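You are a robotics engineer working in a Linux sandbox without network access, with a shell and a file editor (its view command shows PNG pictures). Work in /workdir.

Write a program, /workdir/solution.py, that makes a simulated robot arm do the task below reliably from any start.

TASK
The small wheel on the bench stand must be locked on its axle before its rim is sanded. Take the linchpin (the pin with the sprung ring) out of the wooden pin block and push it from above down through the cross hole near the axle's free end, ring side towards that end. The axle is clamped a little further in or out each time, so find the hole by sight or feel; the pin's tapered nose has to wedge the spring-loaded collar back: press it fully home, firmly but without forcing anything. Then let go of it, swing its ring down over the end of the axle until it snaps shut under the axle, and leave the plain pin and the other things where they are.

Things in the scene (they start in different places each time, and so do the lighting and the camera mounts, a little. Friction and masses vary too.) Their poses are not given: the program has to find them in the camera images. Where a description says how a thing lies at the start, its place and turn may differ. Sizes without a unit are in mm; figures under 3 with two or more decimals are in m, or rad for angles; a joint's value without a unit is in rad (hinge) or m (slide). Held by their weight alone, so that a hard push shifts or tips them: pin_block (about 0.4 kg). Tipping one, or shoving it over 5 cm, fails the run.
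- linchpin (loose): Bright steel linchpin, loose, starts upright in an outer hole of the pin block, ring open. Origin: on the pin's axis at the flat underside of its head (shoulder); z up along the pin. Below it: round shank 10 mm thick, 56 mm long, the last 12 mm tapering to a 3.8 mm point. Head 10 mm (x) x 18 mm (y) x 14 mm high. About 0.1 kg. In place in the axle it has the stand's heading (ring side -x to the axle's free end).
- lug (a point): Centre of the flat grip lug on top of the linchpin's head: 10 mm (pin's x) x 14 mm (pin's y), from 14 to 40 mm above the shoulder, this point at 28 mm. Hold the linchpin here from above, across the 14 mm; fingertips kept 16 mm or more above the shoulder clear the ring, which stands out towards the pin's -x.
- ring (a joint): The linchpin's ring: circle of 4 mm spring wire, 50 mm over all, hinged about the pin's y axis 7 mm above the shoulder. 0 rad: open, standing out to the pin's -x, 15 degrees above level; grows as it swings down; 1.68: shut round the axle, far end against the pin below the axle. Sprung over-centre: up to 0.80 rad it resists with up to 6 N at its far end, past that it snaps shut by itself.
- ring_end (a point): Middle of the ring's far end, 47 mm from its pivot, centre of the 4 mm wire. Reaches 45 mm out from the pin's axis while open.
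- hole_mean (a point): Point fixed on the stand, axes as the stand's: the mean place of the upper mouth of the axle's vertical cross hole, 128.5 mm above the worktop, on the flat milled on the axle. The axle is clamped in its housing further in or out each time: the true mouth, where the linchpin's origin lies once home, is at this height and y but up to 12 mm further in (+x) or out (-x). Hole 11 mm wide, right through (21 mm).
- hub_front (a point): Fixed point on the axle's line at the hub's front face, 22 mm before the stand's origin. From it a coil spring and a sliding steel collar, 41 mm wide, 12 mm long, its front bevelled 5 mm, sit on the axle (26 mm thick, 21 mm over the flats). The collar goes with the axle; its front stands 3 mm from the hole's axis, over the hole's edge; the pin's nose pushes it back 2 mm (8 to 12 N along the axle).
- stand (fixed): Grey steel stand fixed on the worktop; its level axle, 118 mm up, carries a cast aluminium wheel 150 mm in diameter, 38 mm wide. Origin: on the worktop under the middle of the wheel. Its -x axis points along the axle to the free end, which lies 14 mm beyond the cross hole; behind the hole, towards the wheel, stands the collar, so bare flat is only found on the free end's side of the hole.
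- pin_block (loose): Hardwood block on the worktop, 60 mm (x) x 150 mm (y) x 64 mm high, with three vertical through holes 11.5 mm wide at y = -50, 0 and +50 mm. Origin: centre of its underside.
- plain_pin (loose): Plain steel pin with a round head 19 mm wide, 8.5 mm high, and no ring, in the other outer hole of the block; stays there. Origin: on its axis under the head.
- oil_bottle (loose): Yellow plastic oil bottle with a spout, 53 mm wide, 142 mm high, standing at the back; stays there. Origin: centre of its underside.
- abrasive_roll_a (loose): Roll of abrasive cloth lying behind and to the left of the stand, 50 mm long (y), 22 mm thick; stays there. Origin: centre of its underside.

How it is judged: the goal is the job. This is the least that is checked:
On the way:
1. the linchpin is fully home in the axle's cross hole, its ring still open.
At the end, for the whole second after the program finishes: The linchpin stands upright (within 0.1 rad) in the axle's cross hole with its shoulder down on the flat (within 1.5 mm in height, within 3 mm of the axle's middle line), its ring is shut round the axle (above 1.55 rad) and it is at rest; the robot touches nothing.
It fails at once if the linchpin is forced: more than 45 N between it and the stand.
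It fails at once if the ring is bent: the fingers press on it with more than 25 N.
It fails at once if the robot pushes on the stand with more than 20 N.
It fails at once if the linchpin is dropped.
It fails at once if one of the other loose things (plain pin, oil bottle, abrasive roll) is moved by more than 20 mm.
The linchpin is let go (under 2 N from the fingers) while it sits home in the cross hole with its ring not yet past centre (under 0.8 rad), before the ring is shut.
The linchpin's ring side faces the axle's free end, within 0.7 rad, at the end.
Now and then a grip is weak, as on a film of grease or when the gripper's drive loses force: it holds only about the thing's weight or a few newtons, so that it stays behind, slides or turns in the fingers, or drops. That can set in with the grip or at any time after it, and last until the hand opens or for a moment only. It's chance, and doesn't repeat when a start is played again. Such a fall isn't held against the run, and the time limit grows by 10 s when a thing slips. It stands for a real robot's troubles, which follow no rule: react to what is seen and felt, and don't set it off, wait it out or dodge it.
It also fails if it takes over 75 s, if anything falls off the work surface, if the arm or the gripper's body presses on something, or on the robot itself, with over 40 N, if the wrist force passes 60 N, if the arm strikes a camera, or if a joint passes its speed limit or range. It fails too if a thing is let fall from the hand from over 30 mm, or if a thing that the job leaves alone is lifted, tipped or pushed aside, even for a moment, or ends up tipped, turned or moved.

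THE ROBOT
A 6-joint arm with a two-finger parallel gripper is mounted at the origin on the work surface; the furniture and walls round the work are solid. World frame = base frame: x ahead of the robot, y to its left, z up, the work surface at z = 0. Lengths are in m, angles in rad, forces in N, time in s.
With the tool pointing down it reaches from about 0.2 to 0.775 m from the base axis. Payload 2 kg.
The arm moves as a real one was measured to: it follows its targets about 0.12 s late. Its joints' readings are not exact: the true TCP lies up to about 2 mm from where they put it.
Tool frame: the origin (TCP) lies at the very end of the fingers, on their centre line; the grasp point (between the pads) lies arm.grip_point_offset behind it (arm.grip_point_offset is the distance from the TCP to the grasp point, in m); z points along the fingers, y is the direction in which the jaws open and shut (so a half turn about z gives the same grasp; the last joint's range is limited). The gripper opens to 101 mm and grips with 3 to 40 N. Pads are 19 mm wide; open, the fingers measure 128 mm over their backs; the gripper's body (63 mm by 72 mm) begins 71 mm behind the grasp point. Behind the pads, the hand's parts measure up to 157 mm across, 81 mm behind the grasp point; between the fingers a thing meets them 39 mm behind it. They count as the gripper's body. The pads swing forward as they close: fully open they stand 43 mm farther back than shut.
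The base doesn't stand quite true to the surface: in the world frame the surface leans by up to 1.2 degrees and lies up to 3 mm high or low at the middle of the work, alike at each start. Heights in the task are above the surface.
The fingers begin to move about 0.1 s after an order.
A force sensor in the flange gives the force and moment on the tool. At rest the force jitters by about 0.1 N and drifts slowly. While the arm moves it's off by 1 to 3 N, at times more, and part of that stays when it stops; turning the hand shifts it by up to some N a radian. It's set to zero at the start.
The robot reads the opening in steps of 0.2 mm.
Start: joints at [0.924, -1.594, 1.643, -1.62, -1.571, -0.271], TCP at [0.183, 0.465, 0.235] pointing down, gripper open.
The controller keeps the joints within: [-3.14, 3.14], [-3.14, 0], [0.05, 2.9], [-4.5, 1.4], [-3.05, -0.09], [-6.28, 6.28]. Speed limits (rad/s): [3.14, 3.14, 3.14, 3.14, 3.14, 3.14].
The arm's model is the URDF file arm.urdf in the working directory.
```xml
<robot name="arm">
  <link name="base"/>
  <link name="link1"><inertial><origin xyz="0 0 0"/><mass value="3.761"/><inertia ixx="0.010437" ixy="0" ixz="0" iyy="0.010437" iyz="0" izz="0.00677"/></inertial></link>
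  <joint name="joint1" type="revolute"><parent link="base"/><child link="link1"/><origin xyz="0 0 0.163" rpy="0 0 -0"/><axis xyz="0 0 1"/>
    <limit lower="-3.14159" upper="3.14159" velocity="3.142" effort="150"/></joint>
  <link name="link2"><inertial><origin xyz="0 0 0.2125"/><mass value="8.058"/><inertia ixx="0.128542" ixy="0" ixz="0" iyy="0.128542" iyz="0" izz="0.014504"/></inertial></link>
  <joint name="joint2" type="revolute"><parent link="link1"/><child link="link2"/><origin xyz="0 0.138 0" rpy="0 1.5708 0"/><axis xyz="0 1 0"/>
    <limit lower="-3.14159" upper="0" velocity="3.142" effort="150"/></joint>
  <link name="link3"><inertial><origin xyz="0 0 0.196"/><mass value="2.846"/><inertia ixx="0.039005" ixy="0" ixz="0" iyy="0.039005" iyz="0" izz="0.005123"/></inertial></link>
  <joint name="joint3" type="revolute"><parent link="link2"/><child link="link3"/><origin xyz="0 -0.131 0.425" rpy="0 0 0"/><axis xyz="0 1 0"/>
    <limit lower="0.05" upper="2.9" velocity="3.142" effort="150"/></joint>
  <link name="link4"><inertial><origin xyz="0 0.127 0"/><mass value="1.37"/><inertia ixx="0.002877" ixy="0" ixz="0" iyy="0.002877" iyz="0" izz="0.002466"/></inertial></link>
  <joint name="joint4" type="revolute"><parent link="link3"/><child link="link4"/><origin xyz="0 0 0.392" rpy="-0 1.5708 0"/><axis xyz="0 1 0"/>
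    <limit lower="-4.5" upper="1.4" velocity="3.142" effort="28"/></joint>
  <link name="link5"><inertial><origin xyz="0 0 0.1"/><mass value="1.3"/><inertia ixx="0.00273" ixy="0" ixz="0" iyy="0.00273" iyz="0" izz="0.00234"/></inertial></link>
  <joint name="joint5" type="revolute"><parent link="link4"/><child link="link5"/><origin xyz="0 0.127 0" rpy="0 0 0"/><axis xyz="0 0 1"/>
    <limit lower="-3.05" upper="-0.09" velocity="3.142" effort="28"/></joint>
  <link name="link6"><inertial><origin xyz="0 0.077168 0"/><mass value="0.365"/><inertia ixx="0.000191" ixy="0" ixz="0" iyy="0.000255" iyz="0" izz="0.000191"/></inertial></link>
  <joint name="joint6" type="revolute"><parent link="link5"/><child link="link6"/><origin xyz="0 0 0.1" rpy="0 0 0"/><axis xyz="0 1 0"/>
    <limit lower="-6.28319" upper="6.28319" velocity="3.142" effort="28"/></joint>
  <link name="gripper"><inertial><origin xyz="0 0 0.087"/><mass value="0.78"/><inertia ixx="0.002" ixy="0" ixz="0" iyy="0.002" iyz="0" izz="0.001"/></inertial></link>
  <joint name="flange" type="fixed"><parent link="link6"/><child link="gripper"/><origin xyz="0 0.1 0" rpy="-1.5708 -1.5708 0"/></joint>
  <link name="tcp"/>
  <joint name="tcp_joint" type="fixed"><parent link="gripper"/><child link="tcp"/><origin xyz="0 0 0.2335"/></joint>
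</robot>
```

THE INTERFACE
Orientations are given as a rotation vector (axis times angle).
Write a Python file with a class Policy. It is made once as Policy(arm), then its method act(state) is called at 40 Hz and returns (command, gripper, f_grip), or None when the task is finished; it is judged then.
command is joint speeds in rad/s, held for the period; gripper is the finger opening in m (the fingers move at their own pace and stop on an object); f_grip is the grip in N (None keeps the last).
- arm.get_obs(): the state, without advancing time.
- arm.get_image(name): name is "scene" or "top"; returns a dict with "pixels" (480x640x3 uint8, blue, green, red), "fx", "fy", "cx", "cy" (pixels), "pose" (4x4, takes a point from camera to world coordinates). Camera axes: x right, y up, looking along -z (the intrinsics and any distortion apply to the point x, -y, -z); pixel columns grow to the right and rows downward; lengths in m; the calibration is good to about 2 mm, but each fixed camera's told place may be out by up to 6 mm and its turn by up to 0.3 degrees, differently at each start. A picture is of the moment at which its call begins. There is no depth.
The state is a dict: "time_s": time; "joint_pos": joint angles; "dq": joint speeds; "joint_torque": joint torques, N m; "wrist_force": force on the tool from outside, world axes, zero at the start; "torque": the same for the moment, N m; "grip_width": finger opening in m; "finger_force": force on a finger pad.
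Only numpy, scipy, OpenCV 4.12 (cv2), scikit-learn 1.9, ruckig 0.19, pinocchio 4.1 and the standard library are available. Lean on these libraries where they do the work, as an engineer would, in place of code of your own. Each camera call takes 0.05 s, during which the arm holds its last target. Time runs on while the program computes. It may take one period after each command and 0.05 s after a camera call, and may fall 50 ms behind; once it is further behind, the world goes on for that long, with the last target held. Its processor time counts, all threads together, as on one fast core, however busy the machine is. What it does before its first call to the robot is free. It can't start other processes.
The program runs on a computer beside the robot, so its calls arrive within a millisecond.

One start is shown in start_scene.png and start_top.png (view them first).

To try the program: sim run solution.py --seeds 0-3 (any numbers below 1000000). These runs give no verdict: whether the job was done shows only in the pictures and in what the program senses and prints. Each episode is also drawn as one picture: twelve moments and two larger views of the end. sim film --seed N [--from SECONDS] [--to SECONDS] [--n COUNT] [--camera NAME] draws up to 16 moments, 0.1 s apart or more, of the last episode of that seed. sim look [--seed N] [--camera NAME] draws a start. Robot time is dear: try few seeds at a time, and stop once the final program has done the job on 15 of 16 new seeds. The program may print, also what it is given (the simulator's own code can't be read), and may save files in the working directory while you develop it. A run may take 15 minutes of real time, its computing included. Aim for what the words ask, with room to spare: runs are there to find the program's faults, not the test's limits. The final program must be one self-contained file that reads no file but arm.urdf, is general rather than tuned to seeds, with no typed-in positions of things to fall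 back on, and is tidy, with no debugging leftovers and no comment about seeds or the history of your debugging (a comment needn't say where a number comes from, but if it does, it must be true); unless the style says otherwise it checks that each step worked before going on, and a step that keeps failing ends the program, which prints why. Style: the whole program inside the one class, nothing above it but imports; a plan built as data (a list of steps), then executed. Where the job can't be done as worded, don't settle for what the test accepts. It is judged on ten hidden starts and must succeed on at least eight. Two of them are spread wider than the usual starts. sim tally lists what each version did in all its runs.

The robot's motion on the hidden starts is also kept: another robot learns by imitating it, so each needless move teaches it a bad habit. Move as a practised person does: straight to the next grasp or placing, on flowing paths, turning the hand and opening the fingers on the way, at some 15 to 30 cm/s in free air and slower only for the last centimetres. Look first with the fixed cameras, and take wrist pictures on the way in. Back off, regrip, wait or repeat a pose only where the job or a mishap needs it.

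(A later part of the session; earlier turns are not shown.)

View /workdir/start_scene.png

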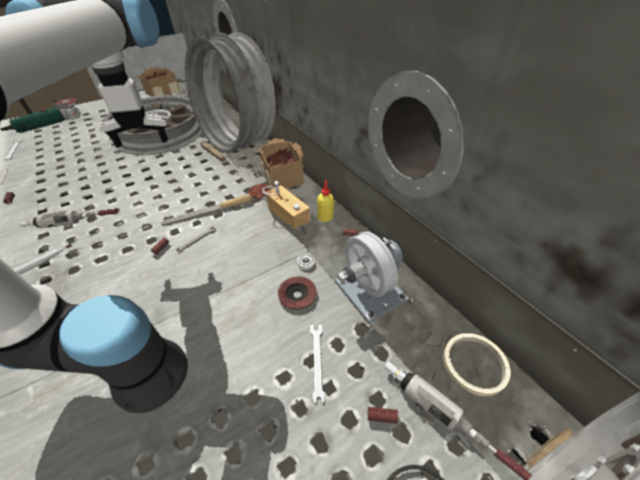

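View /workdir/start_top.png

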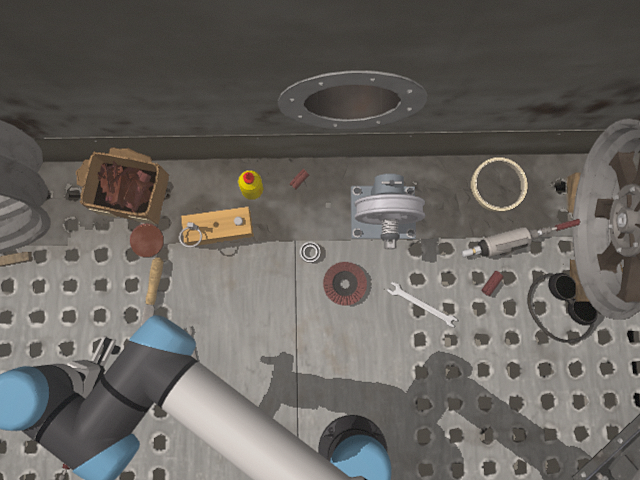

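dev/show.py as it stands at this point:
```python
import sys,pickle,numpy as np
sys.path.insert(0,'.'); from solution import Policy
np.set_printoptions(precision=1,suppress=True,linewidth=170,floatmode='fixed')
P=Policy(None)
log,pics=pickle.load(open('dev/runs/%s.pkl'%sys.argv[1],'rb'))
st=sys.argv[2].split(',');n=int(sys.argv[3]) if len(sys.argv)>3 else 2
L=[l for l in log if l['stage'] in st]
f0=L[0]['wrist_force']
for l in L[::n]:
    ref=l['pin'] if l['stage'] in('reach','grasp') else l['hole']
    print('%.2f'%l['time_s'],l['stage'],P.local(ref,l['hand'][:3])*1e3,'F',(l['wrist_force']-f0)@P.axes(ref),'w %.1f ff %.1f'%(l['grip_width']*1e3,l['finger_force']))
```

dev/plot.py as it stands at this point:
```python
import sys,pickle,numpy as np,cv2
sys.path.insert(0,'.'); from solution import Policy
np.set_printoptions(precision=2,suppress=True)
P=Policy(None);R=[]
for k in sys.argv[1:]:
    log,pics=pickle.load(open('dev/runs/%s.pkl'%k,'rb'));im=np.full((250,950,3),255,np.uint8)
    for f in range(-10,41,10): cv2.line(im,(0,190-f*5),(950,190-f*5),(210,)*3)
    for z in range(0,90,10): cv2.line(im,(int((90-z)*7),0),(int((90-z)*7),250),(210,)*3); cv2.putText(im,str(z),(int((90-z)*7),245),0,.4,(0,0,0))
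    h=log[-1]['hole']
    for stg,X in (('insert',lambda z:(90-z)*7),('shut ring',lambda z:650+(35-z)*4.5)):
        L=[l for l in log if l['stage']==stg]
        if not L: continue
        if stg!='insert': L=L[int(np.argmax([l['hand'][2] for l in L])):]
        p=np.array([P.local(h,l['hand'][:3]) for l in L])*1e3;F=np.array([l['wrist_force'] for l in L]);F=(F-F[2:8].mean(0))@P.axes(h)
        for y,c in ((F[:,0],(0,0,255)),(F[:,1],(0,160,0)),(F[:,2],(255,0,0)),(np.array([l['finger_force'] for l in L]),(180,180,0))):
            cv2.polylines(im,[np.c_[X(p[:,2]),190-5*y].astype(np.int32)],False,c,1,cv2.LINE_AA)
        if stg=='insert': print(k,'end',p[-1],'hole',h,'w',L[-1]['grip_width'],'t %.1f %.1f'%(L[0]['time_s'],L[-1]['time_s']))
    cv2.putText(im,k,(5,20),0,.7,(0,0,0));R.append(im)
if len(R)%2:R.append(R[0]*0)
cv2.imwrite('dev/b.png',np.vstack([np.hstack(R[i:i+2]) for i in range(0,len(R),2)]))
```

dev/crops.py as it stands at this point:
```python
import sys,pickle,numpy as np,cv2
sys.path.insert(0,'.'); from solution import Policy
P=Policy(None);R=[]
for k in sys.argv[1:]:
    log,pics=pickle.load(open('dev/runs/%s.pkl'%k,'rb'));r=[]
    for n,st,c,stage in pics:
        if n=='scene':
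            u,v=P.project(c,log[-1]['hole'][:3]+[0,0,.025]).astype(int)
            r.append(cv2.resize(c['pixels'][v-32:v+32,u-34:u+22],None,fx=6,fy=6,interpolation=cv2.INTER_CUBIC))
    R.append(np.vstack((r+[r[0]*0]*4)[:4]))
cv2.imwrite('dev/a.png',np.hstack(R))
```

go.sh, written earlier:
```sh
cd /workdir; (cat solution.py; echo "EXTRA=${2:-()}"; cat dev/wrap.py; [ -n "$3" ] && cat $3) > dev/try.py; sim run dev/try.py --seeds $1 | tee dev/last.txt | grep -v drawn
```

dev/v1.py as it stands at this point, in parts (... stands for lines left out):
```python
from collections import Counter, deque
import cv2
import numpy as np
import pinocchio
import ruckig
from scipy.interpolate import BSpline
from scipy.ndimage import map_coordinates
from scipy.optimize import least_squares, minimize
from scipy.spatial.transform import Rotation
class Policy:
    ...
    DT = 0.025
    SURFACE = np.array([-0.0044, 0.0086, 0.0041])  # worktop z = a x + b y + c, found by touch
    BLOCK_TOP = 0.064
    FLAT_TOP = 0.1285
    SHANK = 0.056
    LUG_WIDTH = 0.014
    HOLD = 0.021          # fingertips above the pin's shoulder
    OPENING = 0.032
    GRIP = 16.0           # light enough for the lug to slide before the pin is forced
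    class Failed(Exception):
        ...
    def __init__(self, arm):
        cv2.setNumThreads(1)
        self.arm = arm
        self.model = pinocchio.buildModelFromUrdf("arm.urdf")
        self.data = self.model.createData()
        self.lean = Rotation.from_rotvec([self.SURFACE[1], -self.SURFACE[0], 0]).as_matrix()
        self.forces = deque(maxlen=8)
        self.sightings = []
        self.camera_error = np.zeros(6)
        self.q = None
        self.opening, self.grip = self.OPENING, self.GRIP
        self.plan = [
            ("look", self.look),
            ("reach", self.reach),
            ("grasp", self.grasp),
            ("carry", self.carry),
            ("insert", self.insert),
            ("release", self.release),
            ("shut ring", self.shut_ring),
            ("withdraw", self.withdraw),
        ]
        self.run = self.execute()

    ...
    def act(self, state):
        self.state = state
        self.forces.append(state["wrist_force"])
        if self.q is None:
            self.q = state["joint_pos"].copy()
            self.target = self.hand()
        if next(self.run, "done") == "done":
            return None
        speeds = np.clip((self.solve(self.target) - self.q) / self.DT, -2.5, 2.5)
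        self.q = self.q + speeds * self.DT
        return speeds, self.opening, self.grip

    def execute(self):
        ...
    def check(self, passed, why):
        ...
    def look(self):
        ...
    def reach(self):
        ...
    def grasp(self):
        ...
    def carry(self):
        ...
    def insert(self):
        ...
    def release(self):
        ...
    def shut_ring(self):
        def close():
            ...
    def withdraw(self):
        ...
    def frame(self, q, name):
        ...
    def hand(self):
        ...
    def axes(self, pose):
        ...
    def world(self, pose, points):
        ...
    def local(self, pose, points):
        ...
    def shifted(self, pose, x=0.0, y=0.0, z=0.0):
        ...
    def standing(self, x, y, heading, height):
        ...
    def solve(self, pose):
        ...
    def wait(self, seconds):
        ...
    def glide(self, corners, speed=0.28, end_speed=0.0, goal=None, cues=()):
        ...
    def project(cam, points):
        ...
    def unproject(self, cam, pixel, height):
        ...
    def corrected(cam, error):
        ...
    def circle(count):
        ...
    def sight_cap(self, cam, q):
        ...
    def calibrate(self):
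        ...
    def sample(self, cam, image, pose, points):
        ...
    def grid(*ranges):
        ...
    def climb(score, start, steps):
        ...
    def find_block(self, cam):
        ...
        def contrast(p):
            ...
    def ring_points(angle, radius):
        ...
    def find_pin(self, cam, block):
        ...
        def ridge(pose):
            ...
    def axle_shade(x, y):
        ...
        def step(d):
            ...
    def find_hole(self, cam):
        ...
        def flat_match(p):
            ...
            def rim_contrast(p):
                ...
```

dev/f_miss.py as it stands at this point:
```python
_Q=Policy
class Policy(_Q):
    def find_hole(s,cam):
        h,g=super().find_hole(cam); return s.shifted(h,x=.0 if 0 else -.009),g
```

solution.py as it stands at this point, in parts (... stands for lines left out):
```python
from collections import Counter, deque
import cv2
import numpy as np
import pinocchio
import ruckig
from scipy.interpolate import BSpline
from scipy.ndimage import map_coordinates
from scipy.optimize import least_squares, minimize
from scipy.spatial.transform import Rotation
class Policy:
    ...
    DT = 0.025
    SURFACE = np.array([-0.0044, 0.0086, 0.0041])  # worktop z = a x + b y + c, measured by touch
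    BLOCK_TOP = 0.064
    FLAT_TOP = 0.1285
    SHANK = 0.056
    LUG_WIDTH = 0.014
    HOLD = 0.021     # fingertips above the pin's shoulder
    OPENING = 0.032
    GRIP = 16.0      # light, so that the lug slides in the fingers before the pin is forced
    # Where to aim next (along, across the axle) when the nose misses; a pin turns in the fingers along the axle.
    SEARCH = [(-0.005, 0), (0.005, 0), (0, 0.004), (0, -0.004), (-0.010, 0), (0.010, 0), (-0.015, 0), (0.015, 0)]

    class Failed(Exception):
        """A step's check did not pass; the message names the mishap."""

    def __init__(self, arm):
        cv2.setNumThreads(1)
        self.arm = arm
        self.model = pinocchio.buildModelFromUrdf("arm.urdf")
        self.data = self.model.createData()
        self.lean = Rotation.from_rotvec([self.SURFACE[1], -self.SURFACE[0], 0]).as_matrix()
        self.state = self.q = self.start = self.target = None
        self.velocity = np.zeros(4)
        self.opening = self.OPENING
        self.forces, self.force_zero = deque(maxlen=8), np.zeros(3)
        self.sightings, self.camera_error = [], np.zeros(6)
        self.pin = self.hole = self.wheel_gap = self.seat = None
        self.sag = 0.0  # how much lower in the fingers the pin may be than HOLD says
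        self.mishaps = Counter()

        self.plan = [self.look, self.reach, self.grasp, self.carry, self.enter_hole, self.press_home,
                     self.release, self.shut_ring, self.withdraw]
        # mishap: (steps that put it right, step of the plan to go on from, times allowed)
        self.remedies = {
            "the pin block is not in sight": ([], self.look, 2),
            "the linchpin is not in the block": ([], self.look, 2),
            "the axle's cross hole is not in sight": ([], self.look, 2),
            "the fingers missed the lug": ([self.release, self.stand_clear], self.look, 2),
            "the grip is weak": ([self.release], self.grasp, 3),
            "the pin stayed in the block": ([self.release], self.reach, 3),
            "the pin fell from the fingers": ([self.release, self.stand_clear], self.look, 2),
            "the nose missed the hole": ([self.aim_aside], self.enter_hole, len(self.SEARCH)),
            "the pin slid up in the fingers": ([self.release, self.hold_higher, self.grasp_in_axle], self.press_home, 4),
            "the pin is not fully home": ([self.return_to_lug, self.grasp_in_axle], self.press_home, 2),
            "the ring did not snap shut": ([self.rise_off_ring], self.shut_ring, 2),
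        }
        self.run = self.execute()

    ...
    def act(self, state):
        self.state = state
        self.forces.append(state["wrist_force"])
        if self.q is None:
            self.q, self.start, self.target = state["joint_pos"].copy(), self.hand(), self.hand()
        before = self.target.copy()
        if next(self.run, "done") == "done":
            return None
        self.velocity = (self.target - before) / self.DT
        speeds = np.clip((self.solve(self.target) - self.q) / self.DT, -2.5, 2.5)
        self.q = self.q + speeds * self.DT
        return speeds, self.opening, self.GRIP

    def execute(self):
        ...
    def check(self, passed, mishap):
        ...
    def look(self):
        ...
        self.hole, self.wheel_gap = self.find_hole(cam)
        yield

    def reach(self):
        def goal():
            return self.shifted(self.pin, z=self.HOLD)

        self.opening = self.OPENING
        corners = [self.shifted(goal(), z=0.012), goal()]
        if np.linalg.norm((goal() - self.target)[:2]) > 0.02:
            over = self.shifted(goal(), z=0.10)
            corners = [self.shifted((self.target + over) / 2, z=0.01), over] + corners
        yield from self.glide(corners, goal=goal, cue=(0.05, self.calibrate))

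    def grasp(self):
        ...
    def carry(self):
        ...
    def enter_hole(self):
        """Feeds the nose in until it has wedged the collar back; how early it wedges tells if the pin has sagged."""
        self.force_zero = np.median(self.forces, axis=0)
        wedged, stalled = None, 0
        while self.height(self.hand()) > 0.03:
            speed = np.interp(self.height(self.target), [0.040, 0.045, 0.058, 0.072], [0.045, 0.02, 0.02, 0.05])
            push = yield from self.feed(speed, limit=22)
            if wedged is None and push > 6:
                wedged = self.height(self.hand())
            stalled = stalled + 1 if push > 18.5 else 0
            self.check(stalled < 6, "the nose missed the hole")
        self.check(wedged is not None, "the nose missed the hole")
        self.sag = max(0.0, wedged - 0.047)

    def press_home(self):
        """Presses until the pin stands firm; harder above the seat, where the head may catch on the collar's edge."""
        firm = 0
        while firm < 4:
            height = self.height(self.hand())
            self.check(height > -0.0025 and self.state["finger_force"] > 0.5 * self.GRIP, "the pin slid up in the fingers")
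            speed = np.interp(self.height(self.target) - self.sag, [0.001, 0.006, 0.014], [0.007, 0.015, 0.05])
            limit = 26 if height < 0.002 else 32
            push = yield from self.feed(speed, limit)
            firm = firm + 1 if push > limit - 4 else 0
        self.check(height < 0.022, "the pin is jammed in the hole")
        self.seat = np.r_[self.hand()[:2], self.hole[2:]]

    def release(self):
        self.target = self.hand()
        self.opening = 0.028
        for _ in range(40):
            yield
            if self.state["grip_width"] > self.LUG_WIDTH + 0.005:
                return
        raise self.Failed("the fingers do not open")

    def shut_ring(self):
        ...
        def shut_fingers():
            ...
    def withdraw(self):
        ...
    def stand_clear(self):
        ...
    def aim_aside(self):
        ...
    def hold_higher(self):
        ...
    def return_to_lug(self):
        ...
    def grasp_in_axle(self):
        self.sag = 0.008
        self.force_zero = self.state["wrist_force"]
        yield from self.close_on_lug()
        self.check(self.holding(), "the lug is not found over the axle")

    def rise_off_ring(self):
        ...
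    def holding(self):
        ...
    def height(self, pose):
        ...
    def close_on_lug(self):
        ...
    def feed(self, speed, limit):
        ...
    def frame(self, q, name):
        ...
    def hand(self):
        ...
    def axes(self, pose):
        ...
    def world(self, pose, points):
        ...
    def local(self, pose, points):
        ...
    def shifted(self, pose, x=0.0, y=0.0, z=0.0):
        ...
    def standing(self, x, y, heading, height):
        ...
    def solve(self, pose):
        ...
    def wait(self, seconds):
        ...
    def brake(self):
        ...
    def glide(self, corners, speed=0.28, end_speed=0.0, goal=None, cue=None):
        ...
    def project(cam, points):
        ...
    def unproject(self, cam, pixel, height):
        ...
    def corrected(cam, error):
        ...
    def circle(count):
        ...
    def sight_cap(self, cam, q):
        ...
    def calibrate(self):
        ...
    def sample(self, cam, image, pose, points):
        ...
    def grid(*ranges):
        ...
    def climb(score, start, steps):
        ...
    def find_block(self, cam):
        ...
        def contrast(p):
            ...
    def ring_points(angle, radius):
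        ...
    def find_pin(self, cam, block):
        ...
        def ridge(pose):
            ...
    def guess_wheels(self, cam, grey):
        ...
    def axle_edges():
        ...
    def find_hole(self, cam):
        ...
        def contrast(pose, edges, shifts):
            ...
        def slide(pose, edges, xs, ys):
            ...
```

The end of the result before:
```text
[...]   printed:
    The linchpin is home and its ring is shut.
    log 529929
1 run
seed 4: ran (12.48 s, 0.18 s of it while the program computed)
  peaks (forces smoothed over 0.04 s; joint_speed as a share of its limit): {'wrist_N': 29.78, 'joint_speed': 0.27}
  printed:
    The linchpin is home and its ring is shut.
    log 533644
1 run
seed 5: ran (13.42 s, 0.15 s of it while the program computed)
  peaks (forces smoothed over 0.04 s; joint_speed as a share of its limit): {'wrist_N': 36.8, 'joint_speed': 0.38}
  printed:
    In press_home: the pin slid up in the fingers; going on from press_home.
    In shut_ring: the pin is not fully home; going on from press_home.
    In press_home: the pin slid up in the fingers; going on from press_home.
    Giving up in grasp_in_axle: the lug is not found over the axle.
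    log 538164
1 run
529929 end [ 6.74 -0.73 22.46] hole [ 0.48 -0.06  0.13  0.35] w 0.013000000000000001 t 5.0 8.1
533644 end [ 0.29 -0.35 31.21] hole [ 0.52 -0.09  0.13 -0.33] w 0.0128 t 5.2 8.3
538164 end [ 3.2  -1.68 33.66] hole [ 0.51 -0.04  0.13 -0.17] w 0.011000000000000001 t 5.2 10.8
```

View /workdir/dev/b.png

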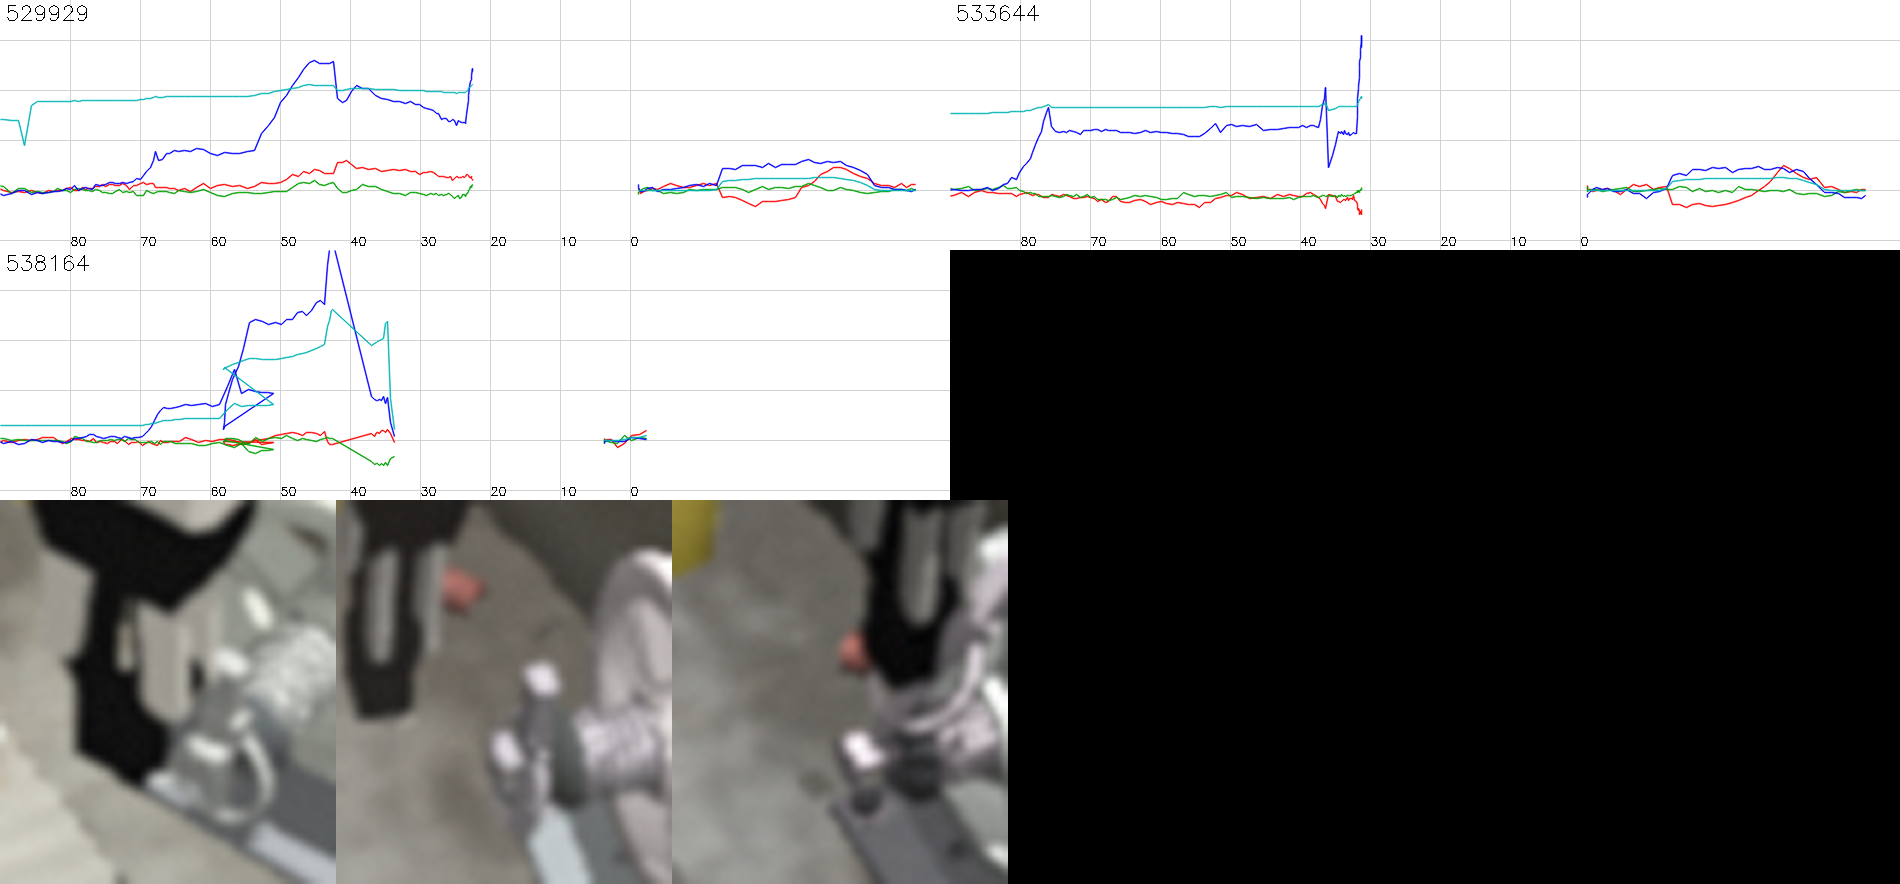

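```bash
cd /workdir; python dev/show.py 538164 'insert,release,hold_higher,grasp_in_axle' 2 | sed -n '18,95p'; sim film --seed 5 --from 6.4 --to 9.4 --n 16 --camera scene; python dev/show.py 529929 insert 1 | sed -n 5,30p
```

```text
6.03 insert [-0.1  0.0 73.2] F [-1.2  0.6 -0.2] w 13.8 ff 2.9
6.08 insert [-0.1  0.0 72.2] F [-0.5  0.1  0.2] w 13.8 ff 2.9
6.12 insert [-0.1  0.0 71.2] F [-0.9  0.6 -0.2] w 13.8 ff 2.9
6.17 insert [-0.1  0.0 70.2] F [-0.8 -0.0 -0.2] w 13.8 ff 2.9
6.22 insert [-0.1 -0.0 69.2] F [-1.2 -0.1  0.7] w 13.8 ff 3.1
6.28 insert [ 0.0 -0.1 68.3] F [-1.2  0.2  2.0] w 13.8 ff 3.3
6.33 insert [ 0.1 -0.1 67.4] F [-1.5  0.0  4.5] w 13.8 ff 3.5
6.38 insert [ 0.2 -0.1 66.6] F [-0.9  0.1  5.8] w 13.8 ff 3.8
6.42 insert [ 0.3 -0.1 65.6] F [-0.7  0.1  5.7] w 13.8 ff 4.0
6.47 insert [ 0.3 -0.1 64.3] F [-0.7 -0.2  6.1] w 13.8 ff 4.2
6.53 insert [ 0.3 -0.2 62.6] F [-0.4 -0.4  6.2] w 13.8 ff 4.3
6.58 insert [ 0.3 -0.2 60.7] F [-0.4 -0.8  6.7] w 13.8 ff 4.3
6.62 insert [ 0.3 -0.2 58.6] F [-0.2 -0.1  6.4] w 13.8 ff 4.3
6.67 insert [ 0.5 -0.3 56.6] F [-0.4 -1.1 13.5] w 14.0 ff 7.3
6.72 insert [ 0.4 -0.3 54.5] F [-1.0 -2.0  9.4] w 14.0 ff 6.9
6.78 insert [ 0.5 -0.3 52.6] F [-1.3 -1.6  8.8] w 14.0 ff 6.9
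6.83 insert [ 0.5 -0.4 50.9] F [-1.0 -1.4  8.6] w 14.0 ff 7.0
6.88 release [ 0.5 -0.4 49.0] F [ 0.4 -0.7  7.2] w 13.4 ff 22.5
6.92 release [ 0.4 -0.5 48.5] F [ 1.1 -1.4 -2.3] w 13.4 ff 20.6
6.97 release [ 0.2 -0.5 48.8] F [-0.5  0.5  0.5] w 15.4 ff 0.0
7.03 hold_higher [ 0.4 -0.4 49.4] F [-0.4  0.3  0.5] w 21.6 ff 0.0
7.08 hold_higher [ 0.5 -0.4 49.7] F [-1.1  0.4  0.4] w 27.4 ff 0.0
7.12 hold_higher [ 0.5 -0.4 49.9] F [-0.9  0.1  0.6] w 28.0 ff 0.0
7.17 hold_higher [ 0.5 -0.4 50.1] F [-1.1  0.2  0.4] w 28.0 ff 0.0
7.22 hold_higher [ 0.4 -0.4 50.8] F [-0.7  0.1  0.1] w 28.0 ff 0.0
7.28 hold_higher [ 0.4 -0.4 52.1] F [-0.6 -0.5  0.8] w 28.0 ff 0.0
7.33 hold_higher [ 0.4 -0.4 53.7] F [-0.8  0.3  0.8] w 28.0 ff 0.0
7.38 hold_higher [ 0.5 -0.4 55.4] F [-0.1  0.3  0.5] w 28.0 ff 0.0
7.42 grasp_in_axle [ 0.5 -0.4 56.7] F [-0.7 -0.0  0.7] w 28.0 ff 0.0
7.47 grasp_in_axle [ 0.5 -0.4 57.4] F [-0.5  0.4  0.4] w 28.0 ff 0.0
7.53 grasp_in_axle [ 0.5 -0.4 57.7] F [-0.9  0.4  0.6] w 28.0 ff 0.0
7.58 grasp_in_axle [ 0.5 -0.4 57.8] F [-0.6  0.8 -0.2] w 23.0 ff 0.0
7.62 grasp_in_axle [ 0.5 -0.4 57.9] F [-0.7  0.5 -0.0] w 16.6 ff 0.0
7.67 insert [ 0.5 -0.4 58.0] F [-0.7  0.3  2.0] w 12.2 ff 14.4
7.72 insert [ 0.6 -0.4 58.0] F [-1.2  0.2  2.9] w 12.2 ff 14.3
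7.78 insert [ 0.8 -0.4 57.4] F [-1.4  0.6  8.7] w 12.2 ff 14.8
7.83 insert [ 1.0 -0.5 56.0] F [-1.3  0.5 14.1] w 12.2 ff 15.4
7.88 insert [ 1.4 -0.5 54.4] F [-1.0 -0.3 22.9] w 12.2 ff 16.4
7.92 insert [ 1.7 -0.6 52.6] F [-0.3  0.1 23.1] w 12.2 ff 16.1
7.97 insert [ 1.7 -0.6 50.7] F [ 0.4  0.9 23.0] w 12.2 ff 16.1
8.03 insert [ 1.8 -0.6 49.0] F [ 0.8  1.2 23.4] w 12.2 ff 16.5
8.07 insert [ 1.9 -0.6 47.5] F [ 0.8  0.3 24.8] w 12.2 ff 17.1
8.12 insert [ 2.0 -0.7 46.2] F [ 1.1  0.5 24.4] w 12.2 ff 17.6
8.18 insert [ 2.1 -0.7 44.8] F [ 0.8  0.1 26.8] w 12.2 ff 18.4
8.22 insert [ 2.1 -0.7 43.7] F [ 1.3  0.7 26.5] w 12.2 ff 19.1
8.28 insert [ 2.3 -0.7 42.9] F [-1.3  0.8 37.6] w 12.2 ff 23.8
8.32 insert [ 2.5 -0.8 42.5] F [-1.3  0.7 39.5] w 12.2 ff 26.1
8.38 release [ 2.5 -0.8 42.6] F [ 0.7 -0.2 30.8] w 12.2 ff 24.5
8.43 release [ 2.6 -0.8 43.0] F [ 1.8  0.2 15.9] w 12.2 ff 21.6
8.47 release [ 2.8 -0.8 43.2] F [0.6 0.8 4.6] w 14.4 ff 1.6
10.47 grasp_in_axle [ 3.3 -1.9 37.6] F [ 0.9 -4.1  8.5] w 14.8 ff 18.5
10.53 insert [ 3.4 -2.0 36.6] F [ 0.4 -4.5  7.6] w 14.8 ff 19.2
10.57 insert [ 3.4 -1.9 36.0] F [ 1.1 -4.4  7.3] w 14.8 ff 19.7
10.62 insert [ 3.5 -2.0 35.5] F [ 1.5 -4.3  7.2] w 14.8 ff 20.1
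10.68 insert [ 3.6 -2.0 34.9] F [ 1.1 -4.2  6.7] w 14.8 ff 23.3
10.72 insert [ 3.6 -1.9 34.3] F [ 0.9 -3.3  2.8] w 13.6 ff 8.3
10.78 release [ 3.0 -1.5 33.1] F [-1.0 -0.6  0.7] w 8.0 ff 0.4
10.82 release [ 3.0 -1.2 32.7] F [-3.6 -0.0  4.9] w 2.6 ff 6.8
10.88 release [ 2.8 -1.3 32.7] F [-1.1  0.5  1.0] w 0.0 ff 0.1
10.93 release [ 2.9 -1.4 32.9] F [-1.3  0.2  1.1] w 5.2 ff 0.0
10.97 release [ 3.0 -1.5 33.0] F [-0.7  0.7  1.0] w 11.4 ff 0.0
11.03 release [ 3.0 -1.5 33.1] F [-0.9  0.6  1.0] w 17.8 ff 0.0
11.07 hold_higher [ 3.0 -1.5 33.1] F [-0.7  0.5  1.1] w 24.2 ff 0.0
11.12 hold_higher [ 3.0 -1.5 33.1] F [-0.7  0.3  0.7] w 27.8 ff 0.0
11.18 hold_higher [ 2.9 -1.5 33.2] F [-0.8  0.5  0.7] w 28.0 ff 0.0
11.22 hold_higher [ 2.9 -1.5 33.6] F [-0.2  0.1  0.3] w 28.0 ff 0.0
11.28 hold_higher [ 2.9 -1.5 34.6] F [-0.3  0.8  0.0] w 28.0 ff 0.0
11.32 hold_higher [ 2.9 -1.5 36.1] F [-0.3  0.4  0.4] w 28.0 ff 0.0
11.38 hold_higher [ 3.0 -1.5 37.8] F [-0.9  0.8 -0.1] w 28.0 ff 0.0
11.43 hold_higher [ 3.0 -1.5 39.3] F [-1.1  0.5  1.0] w 28.0 ff 0.0
11.47 grasp_in_axle [ 3.0 -1.5 40.3] F [-1.3  0.5  0.8] w 28.0 ff 0.0
11.53 grasp_in_axle [ 3.0 -1.5 40.8] F [-0.9  0.4  0.2] w 28.0 ff 0.0
11.57 grasp_in_axle [ 3.0 -1.5 41.0] F [-0.5  0.4  0.2] w 26.0 ff 0.0
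11.62 grasp_in_axle [ 3.0 -1.5 41.1] F [-0.6  0.3  0.1] w 19.8 ff 0.0
11.68 grasp_in_axle [ 3.0 -1.5 41.1] F [-0.7  0.4  0.5] w 13.4 ff 0.0
11.72 grasp_in_axle [ 3.0 -1.5 41.1] F [-0.7  0.6  0.3] w 7.2 ff 0.0
11.78 grasp_in_axle [ 3.0 -1.5 41.1] F [-0.6  0.6  0.2] w 1.0 ff 0.0
11.82 grasp_in_axle [ 3.0 -1.5 41.1] F [-0.7  0.6  0.5] w 0.0 ff 0.0
picture: /workdir/pics/part_0_5.png
5.13 insert [-0.0  0.2 95.5] F [1.2 0.4 0.1] w 13.2 ff 14.2
5.16 insert [-0.1  0.2 94.2] F [ 0.2 -0.2  0.1] w 13.2 ff 14.2
5.18 insert [-0.1  0.1 92.9] F [0.5 0.6 0.5] w 13.2 ff 14.2
5.21 insert [-0.1  0.1 91.7] F [ 0.8  0.4 -0.3] w 13.2 ff 14.2
5.23 insert [-0.1  0.1 90.6] F [ 1.1  1.4 -0.4] w 13.2 ff 14.2
5.26 insert [-0.1  0.1 89.5] F [ 0.5  1.2 -1.0] w 13.2 ff 14.2
5.28 insert [-0.1  0.1 88.4] F [ 0.0 -0.2 -0.6] w 13.2 ff 13.9
5.31 insert [-0.1  0.1 87.4] F [ 0.2  0.7 -0.1] w 13.2 ff 13.9
5.33 insert [-0.1  0.1 86.5] F [-0.0  0.7 -0.1] w 13.6 ff 9.0
5.36 insert [-0.0  0.1 85.6] F [ 0.4 -0.1 -1.0] w 13.0 ff 17.0
5.38 insert [-0.1  0.1 84.7] F [ 0.0  0.2 -0.5] w 13.0 ff 17.7
5.41 insert [-0.1  0.1 83.9] F [-0.1  0.0 -0.6] w 13.0 ff 17.7
5.43 insert [-0.0  0.1 83.1] F [ 0.5  0.0 -0.6] w 13.0 ff 17.7
5.46 insert [-0.0  0.1 82.4] F [ 0.3  0.2 -0.2] w 13.0 ff 17.7
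5.48 insert [-0.0  0.1 81.7] F [ 0.4  0.7 -0.3] w 13.0 ff 17.7
5.51 insert [-0.0  0.0 81.1] F [ 0.5  0.3 -0.1] w 13.0 ff 17.7
5.53 insert [-0.0  0.0 80.5] F [0.9 0.3 0.2] w 13.0 ff 17.7
5.56 insert [-0.0  0.1 79.9] F [ 1.2  0.1 -0.0] w 13.0 ff 17.7
5.58 insert [-0.0  0.1 79.3] F [0.4 0.6 1.0] w 13.0 ff 17.9
5.61 insert [-0.0  0.0 78.8] F [ 0.5  0.7 -0.2] w 13.0 ff 17.8
5.63 insert [ 0.0  0.0 78.3] F [1.1 0.6 0.4] w 13.0 ff 17.8
5.66 insert [ 0.0  0.0 77.8] F [0.7 0.4 0.5] w 13.0 ff 17.8
5.68 insert [ 0.0  0.0 77.3] F [1.0 0.4 0.3] w 13.0 ff 17.9
5.71 insert [ 0.1 -0.0 76.8] F [0.8 0.1 0.2] w 13.0 ff 17.9
5.73 insert [ 0.1 -0.0 76.3] F [1.2 0.6 1.0] w 13.0 ff 17.9
5.76 insert [ 0.1 -0.0 75.8] F [1.2 0.4 0.9] w 13.0 ff 17.9
```

View /workdir/pics/part_0_5.png

View /workdir/pics/film_23_5.png

```bash
cd /workdir; ls -t pics | head -4; python dev/show.py 5 insert 2 | sed -n '20,100p'
```

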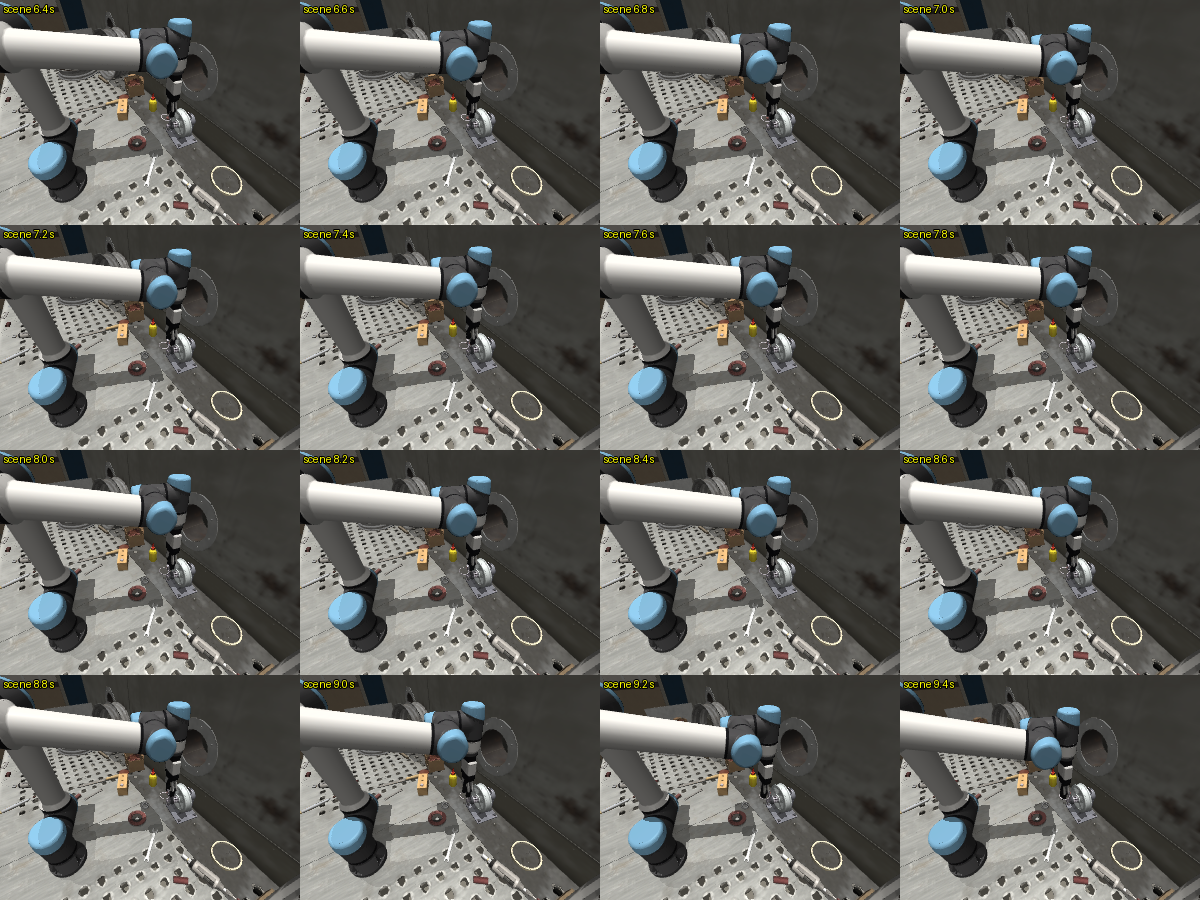

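```text
The path /workdir/pics/film_23_5.png does not exist. Please provide a valid path.
```

```text
part_0_5.png
film_22_5.png
film_21_4.png
film_20_1.png
6.61 insert [-0.1  0.0 71.3] F [-0.1 -0.6 -0.1] w 13.2 ff 15.0
6.66 insert [-0.1  0.0 70.6] F [-0.3 -0.7  0.5] w 13.2 ff 15.0
6.71 insert [-0.1  0.0 69.8] F [ 0.6 -0.1 -0.1] w 13.2 ff 15.0
6.76 insert [-0.1  0.0 69.1] F [ 0.7 -0.1  0.6] w 13.2 ff 15.1
6.81 insert [-0.0 -0.0 68.3] F [ 0.8 -0.3  2.4] w 13.2 ff 15.2
6.86 insert [ 0.0 -0.0 67.7] F [ 0.3 -0.2  4.1] w 13.2 ff 15.4
6.91 insert [ 0.1 -0.1 67.0] F [-0.1 -0.3  4.7] w 13.2 ff 15.7
6.96 insert [ 0.2 -0.1 66.2] F [0.2 0.0 4.7] w 13.2 ff 16.1
7.01 insert [ 0.2 -0.1 65.2] F [ 0.4 -0.4  4.9] w 13.2 ff 16.7
7.06 insert [ 0.2 -0.1 64.0] F [ 0.2 -0.3  4.9] w 13.2 ff 17.4
7.11 insert [ 0.2 -0.1 62.4] F [ 0.3 -0.4  5.5] w 13.2 ff 18.3
7.16 insert [ 0.2 -0.1 60.7] F [ 0.2 -0.5  5.6] w 13.2 ff 19.5
7.21 insert [ 0.2 -0.1 58.8] F [-0.0 -0.4  5.8] w 13.2 ff 20.9
7.26 insert [ 0.4 -0.2 57.1] F [-0.7 -1.4 15.4] w 13.2 ff 27.1
7.31 insert [ 0.7 -0.2 55.6] F [ 0.0 -1.3 13.5] w 13.2 ff 28.0
7.36 insert [ 0.7 -0.3 53.9] F [-0.4 -0.9 13.6] w 13.2 ff 27.9
7.41 insert [ 0.7 -0.3 52.4] F [-0.2 -1.4 13.6] w 13.2 ff 27.9
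7.46 insert [ 0.7 -0.3 50.7] F [-0.0 -1.3 13.4] w 13.2 ff 27.8
7.51 insert [ 0.7 -0.3 49.0] F [ 0.2 -1.4 12.8] w 13.2 ff 27.8
7.56 insert [ 0.7 -0.3 47.2] F [-0.0 -1.7 13.8] w 13.2 ff 27.8
7.61 insert [ 0.7 -0.3 45.4] F [ 0.4 -1.5 14.1] w 13.2 ff 27.7
7.66 insert [ 0.7 -0.3 43.6] F [ 0.5 -1.5 12.9] w 13.2 ff 27.6
7.71 insert [ 0.7 -0.3 41.9] F [-0.2 -1.8 12.3] w 13.2 ff 27.6
7.76 insert [ 0.7 -0.3 40.0] F [-0.8 -1.8 12.4] w 13.2 ff 27.5
7.81 insert [ 0.7 -0.3 38.1] F [-0.6 -1.9 12.5] w 13.2 ff 27.5
7.86 insert [ 0.7 -0.3 36.2] F [-0.7 -2.1 14.2] w 13.2 ff 27.6
7.91 insert [ 0.8 -0.3 34.4] F [-0.0 -1.9 16.3] w 13.2 ff 28.2
7.96 insert [ 1.0 -0.4 32.9] F [ 0.8 -1.6 18.8] w 13.2 ff 30.0
8.01 insert [ 1.1 -0.4 31.7] F [ 3.6 -1.5 13.5] w 13.2 ff 28.9
8.06 insert [ 1.1 -0.4 30.7] F [ 3.6 -1.4 14.1] w 13.2 ff 28.9
8.11 insert [ 1.2 -0.4 29.9] F [ 3.1 -1.1 17.5] w 13.2 ff 29.5
8.16 insert [ 1.3 -0.5 29.2] F [ 2.6 -1.3 16.9] w 13.2 ff 29.6
8.21 insert [ 1.3 -0.5 28.5] F [ 2.4 -1.4 16.3] w 13.2 ff 29.6
8.26 insert [ 1.3 -0.5 28.0] F [ 2.4 -1.2 16.2] w 13.2 ff 29.6
8.31 insert [ 1.4 -0.5 27.5] F [ 2.2 -1.0 16.1] w 13.2 ff 29.6
8.36 insert [ 1.4 -0.5 27.1] F [ 2.1 -1.3 16.1] w 13.2 ff 29.6
8.41 insert [ 1.4 -0.5 26.7] F [ 2.8 -1.2 16.6] w 13.2 ff 29.6
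8.46 insert [ 1.4 -0.5 26.3] F [ 2.9 -1.1 16.4] w 13.2 ff 29.6
8.51 insert [ 1.4 -0.5 26.0] F [ 2.5 -1.5 16.0] w 13.2 ff 29.6
8.56 insert [ 1.5 -0.5 25.7] F [ 2.5 -1.4 16.0] w 13.2 ff 29.5
8.61 insert [ 1.5 -0.5 25.4] F [ 2.5 -1.6 15.8] w 13.2 ff 29.5
8.66 insert [ 1.5 -0.5 25.1] F [ 2.6 -1.3 15.3] w 13.2 ff 29.4
8.71 insert [ 1.5 -0.5 24.9] F [ 2.3 -1.3 15.5] w 13.2 ff 29.5
8.76 insert [ 1.5 -0.5 24.7] F [ 2.1 -1.1 15.8] w 13.2 ff 29.5
8.81 insert [ 1.5 -0.6 24.4] F [ 2.6 -1.7 15.9] w 13.2 ff 29.4
8.86 insert [ 1.6 -0.6 24.2] F [ 2.1 -1.2 15.8] w 13.2 ff 29.4
8.91 insert [ 1.6 -0.6 24.0] F [ 2.1 -1.0 15.7] w 13.2 ff 29.4
8.96 insert [ 1.6 -0.6 23.8] F [ 1.9 -0.9 15.5] w 13.2 ff 29.4
9.01 insert [ 1.6 -0.6 23.7] F [ 1.7 -0.9 15.8] w 13.2 ff 29.4
9.06 insert [ 1.6 -0.6 23.5] F [ 2.0 -1.1 15.8] w 13.2 ff 29.3
9.11 insert [ 1.6 -0.6 23.3] F [ 1.7 -0.9 15.7] w 13.2 ff 29.3
9.16 insert [ 1.6 -0.6 23.1] F [ 2.3 -1.3 15.1] w 13.2 ff 29.3
9.21 insert [ 1.6 -0.6 22.9] F [ 2.0 -1.1 15.3] w 13.2 ff 29.3
9.26 insert [ 1.6 -0.6 22.7] F [ 1.9 -0.8 15.3] w 13.2 ff 29.3
9.31 insert [ 1.6 -0.6 22.5] F [ 2.0 -0.9 15.3] w 13.2 ff 29.2
9.36 insert [ 1.6 -0.6 22.3] F [ 2.0 -1.0 15.6] w 13.2 ff 29.3
9.41 insert [ 1.6 -0.6 22.1] F [ 1.5 -0.9 15.5] w 13.2 ff 29.2
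9.46 insert [ 1.7 -0.6 21.9] F [ 1.7 -0.8 15.9] w 13.2 ff 29.2
9.51 insert [ 1.7 -0.6 21.7] F [ 1.7 -1.3 15.5] w 13.2 ff 29.2
9.56 insert [ 1.7 -0.6 21.5] F [ 1.7 -1.3 15.7] w 13.2 ff 29.2
9.61 insert [ 1.7 -0.6 21.3] F [ 1.5 -0.9 15.6] w 13.2 ff 29.2
9.66 insert [ 1.7 -0.6 21.1] F [ 1.9 -1.0 15.9] w 13.2 ff 29.2
9.71 insert [ 1.7 -0.6 20.9] F [ 1.8 -1.1 15.6] w 13.2 ff 29.2
9.76 insert [ 1.7 -0.6 20.7] F [ 1.4 -1.2 15.4] w 13.2 ff 29.2
9.81 insert [ 1.7 -0.6 20.5] F [ 1.5 -0.8 15.2] w 13.2 ff 29.2
9.86 insert [ 1.7 -0.6 20.3] F [ 1.6 -0.8 15.3] w 13.2 ff 29.2
9.91 insert [ 1.7 -0.6 20.1] F [ 1.6 -1.2 15.1] w 13.2 ff 29.1
9.96 insert [ 1.7 -0.6 19.9] F [ 1.5 -1.1 14.9] w 13.2 ff 29.2
10.01 insert [ 1.7 -0.6 19.7] F [ 1.4 -0.9 15.4] w 13.2 ff 29.2
10.06 insert [ 1.7 -0.6 19.5] F [ 1.7 -0.9 15.6] w 13.2 ff 29.2
10.11 insert [ 1.7 -0.6 19.3] F [ 1.6 -0.9 15.0] w 13.2 ff 29.2
10.16 insert [ 1.7 -0.6 19.1] F [ 1.8 -0.7 14.5] w 13.2 ff 29.1
10.21 insert [ 1.7 -0.6 18.9] F [ 1.5 -1.0 14.8] w 13.2 ff 29.1
10.26 insert [ 1.7 -0.6 18.7] F [ 1.8 -1.2 14.8] w 13.2 ff 29.1
```

```bash
cd /workdir; python - <<'E'
s=open('solution.py').read()
a=s.index("    def press_home");b=s.index("    def release")
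s=s[:a]+'''    def press_home(self):
        """Presses until the pin stands firm; harder above the seat, where the head may catch on the collar's edge.

        A pin that slides in the fingers is pushed on by its head until it is deep enough to stand when let go.
        """
        heights = deque(maxlen=5)
        while True:
            heights.append(self.height(self.hand()))
            self.check(heights[-1] > -0.0025, "the pin slid up in the fingers")
            speed = np.interp(self.height(self.target) - self.sag, [0.001, 0.006, 0.014], [0.007, 0.015, 0.045])
            limit = np.interp(heights[-1], [0.0005, 0.002], [22, 28])
            push = yield from self.feed(speed, limit)
            if push > limit - 3 and len(heights) == heights.maxlen and heights[0] - heights[-1] < 0.0001:
                break
        self.check(heights[-1] < 0.02, "the pin does not go into the hole")
        self.seat = np.r_[self.hand()[:2], self.hole[2:]]

'''+s[b:]
s=s.replace("the nose missed the hole","the pin does not go into the hole")
s=s.replace("GRIP = 16.0 ","GRIP = 14.0 ").replace("self.opening = self.OPENING\n        self.forces","self.opening, self.grip = self.OPENING, self.GRIP\n        self.forces")
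s=s.replace("return speeds, self.opening, self.GRIP","return speeds, self.opening, self.grip")
s=s.replace("        self.sag = 0.008\n","        self.sag, self.grip = 0.008, 1.4 * self.GRIP\n")
open('solution.py','w').write(s)
E
cat > dev/f_weak.py <<'E'
_Q=Policy
class Policy(_Q):
    def act(s,st):
        c=super().act(st)
        if c and s.step.__name__ in('enter_hole','press_home','release') and len(s.mishaps)==0: c=(c[0],c[1],3.)
        return c
E
sed -i 's/x=.0 if 0 else -.009/x=-.009/' dev/f_miss.py
cat > dev/f_stay.py <<'E'
_Q=Policy
class Policy(_Q):
    def find_hole(s,cam):
        h,g=super().find_hole(cam); return s.shifted(h,x=.010),g
    def carry(s):
        if not s.mishaps:
            s.opening=.016
            for _ in super().carry():
                if s.hand()[2]-s.pin[2]>.042: s.opening=0
                yield
        else: yield from super().carry()
E
K=""; for f in "1 miss" "5 weak" "6 stay"; do set -- $f; sh dev/go.sh $1 '("x",)' dev/f_$2.py; K="$K $(awk '/log/{print $2}' dev/last.txt)"; done
cat > dev/both.sh <<'E'
python dev/plot.py $@; python dev/crops.py $@; python -c "
import cv2,numpy as np;a=cv2.imread('dev/a.png')[:384];b=cv2.imread('dev/b.png');a=cv2.copyMakeBorder(a,0,0,0,(-a.shape[1])%1680,0);a=np.vstack(np.hsplit(a,a.shape[1]//1680));cv2.imwrite('dev/b.png',np.vstack([b,cv2.copyMakeBorder(a,0,0,0,1900-a.shape[1],0)]))"
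E
sh dev/both.sh $K
```

View /workdir/dev/b.png

```text
seed 1: ran (13.45 s, 0.15 s of it while the program computed)
  peaks (forces smoothed over 0.04 s; joint_speed as a share of its limit): {'wrist_N': 21.85, 'joint_speed': 0.46}
  printed:
    In enter_hole: the pin does not go into the hole; going on from enter_hole.
    In press_home: the pin slid up in the fingers; going on from press_home.
    Giving up in grasp_in_axle: the lug is not found over the axle.
    log 552804
1 run
seed 5: ran (14.92 s, 0.3 s of it while the program computed)
  peaks (forces smoothed over 0.04 s; joint_speed as a share of its limit): {'wrist_N': 23.22, 'joint_speed': 0.38}
  printed:
    In press_home: the pin slid up in the fingers; going on from press_home.
    The linchpin is home and its ring is shut.
    log 556724
1 run
seed 6: ran (17.37 s, 0.19 s of it while the program computed)
  peaks (forces smoothed over 0.04 s; joint_speed as a share of its limit): {'wrist_N': 22.88, 'joint_speed': 0.22}
  printed:
    In carry: the pin stayed in the block; going on from reach.
    In enter_hole: the pin does not go into the hole; going on from enter_hole.
    The linchpin is home and its ring is shut.
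    log 562459
1 run
552804 end [-7.65 -0.01 18.41] hole [ 0.48 -0.06  0.13  0.35] w 0.0134 t 5.0 10.9
556724 end [ 0.57 -0.79 20.95] hole [ 0.51 -0.04  0.13 -0.17] w 0.013000000000000001 t 5.3 10.7
562459 end [-8.86  0.1  19.66] hole [ 0.44 -0.07  0.13 -0.09] w 0.0134 t 8.2 13.1
```

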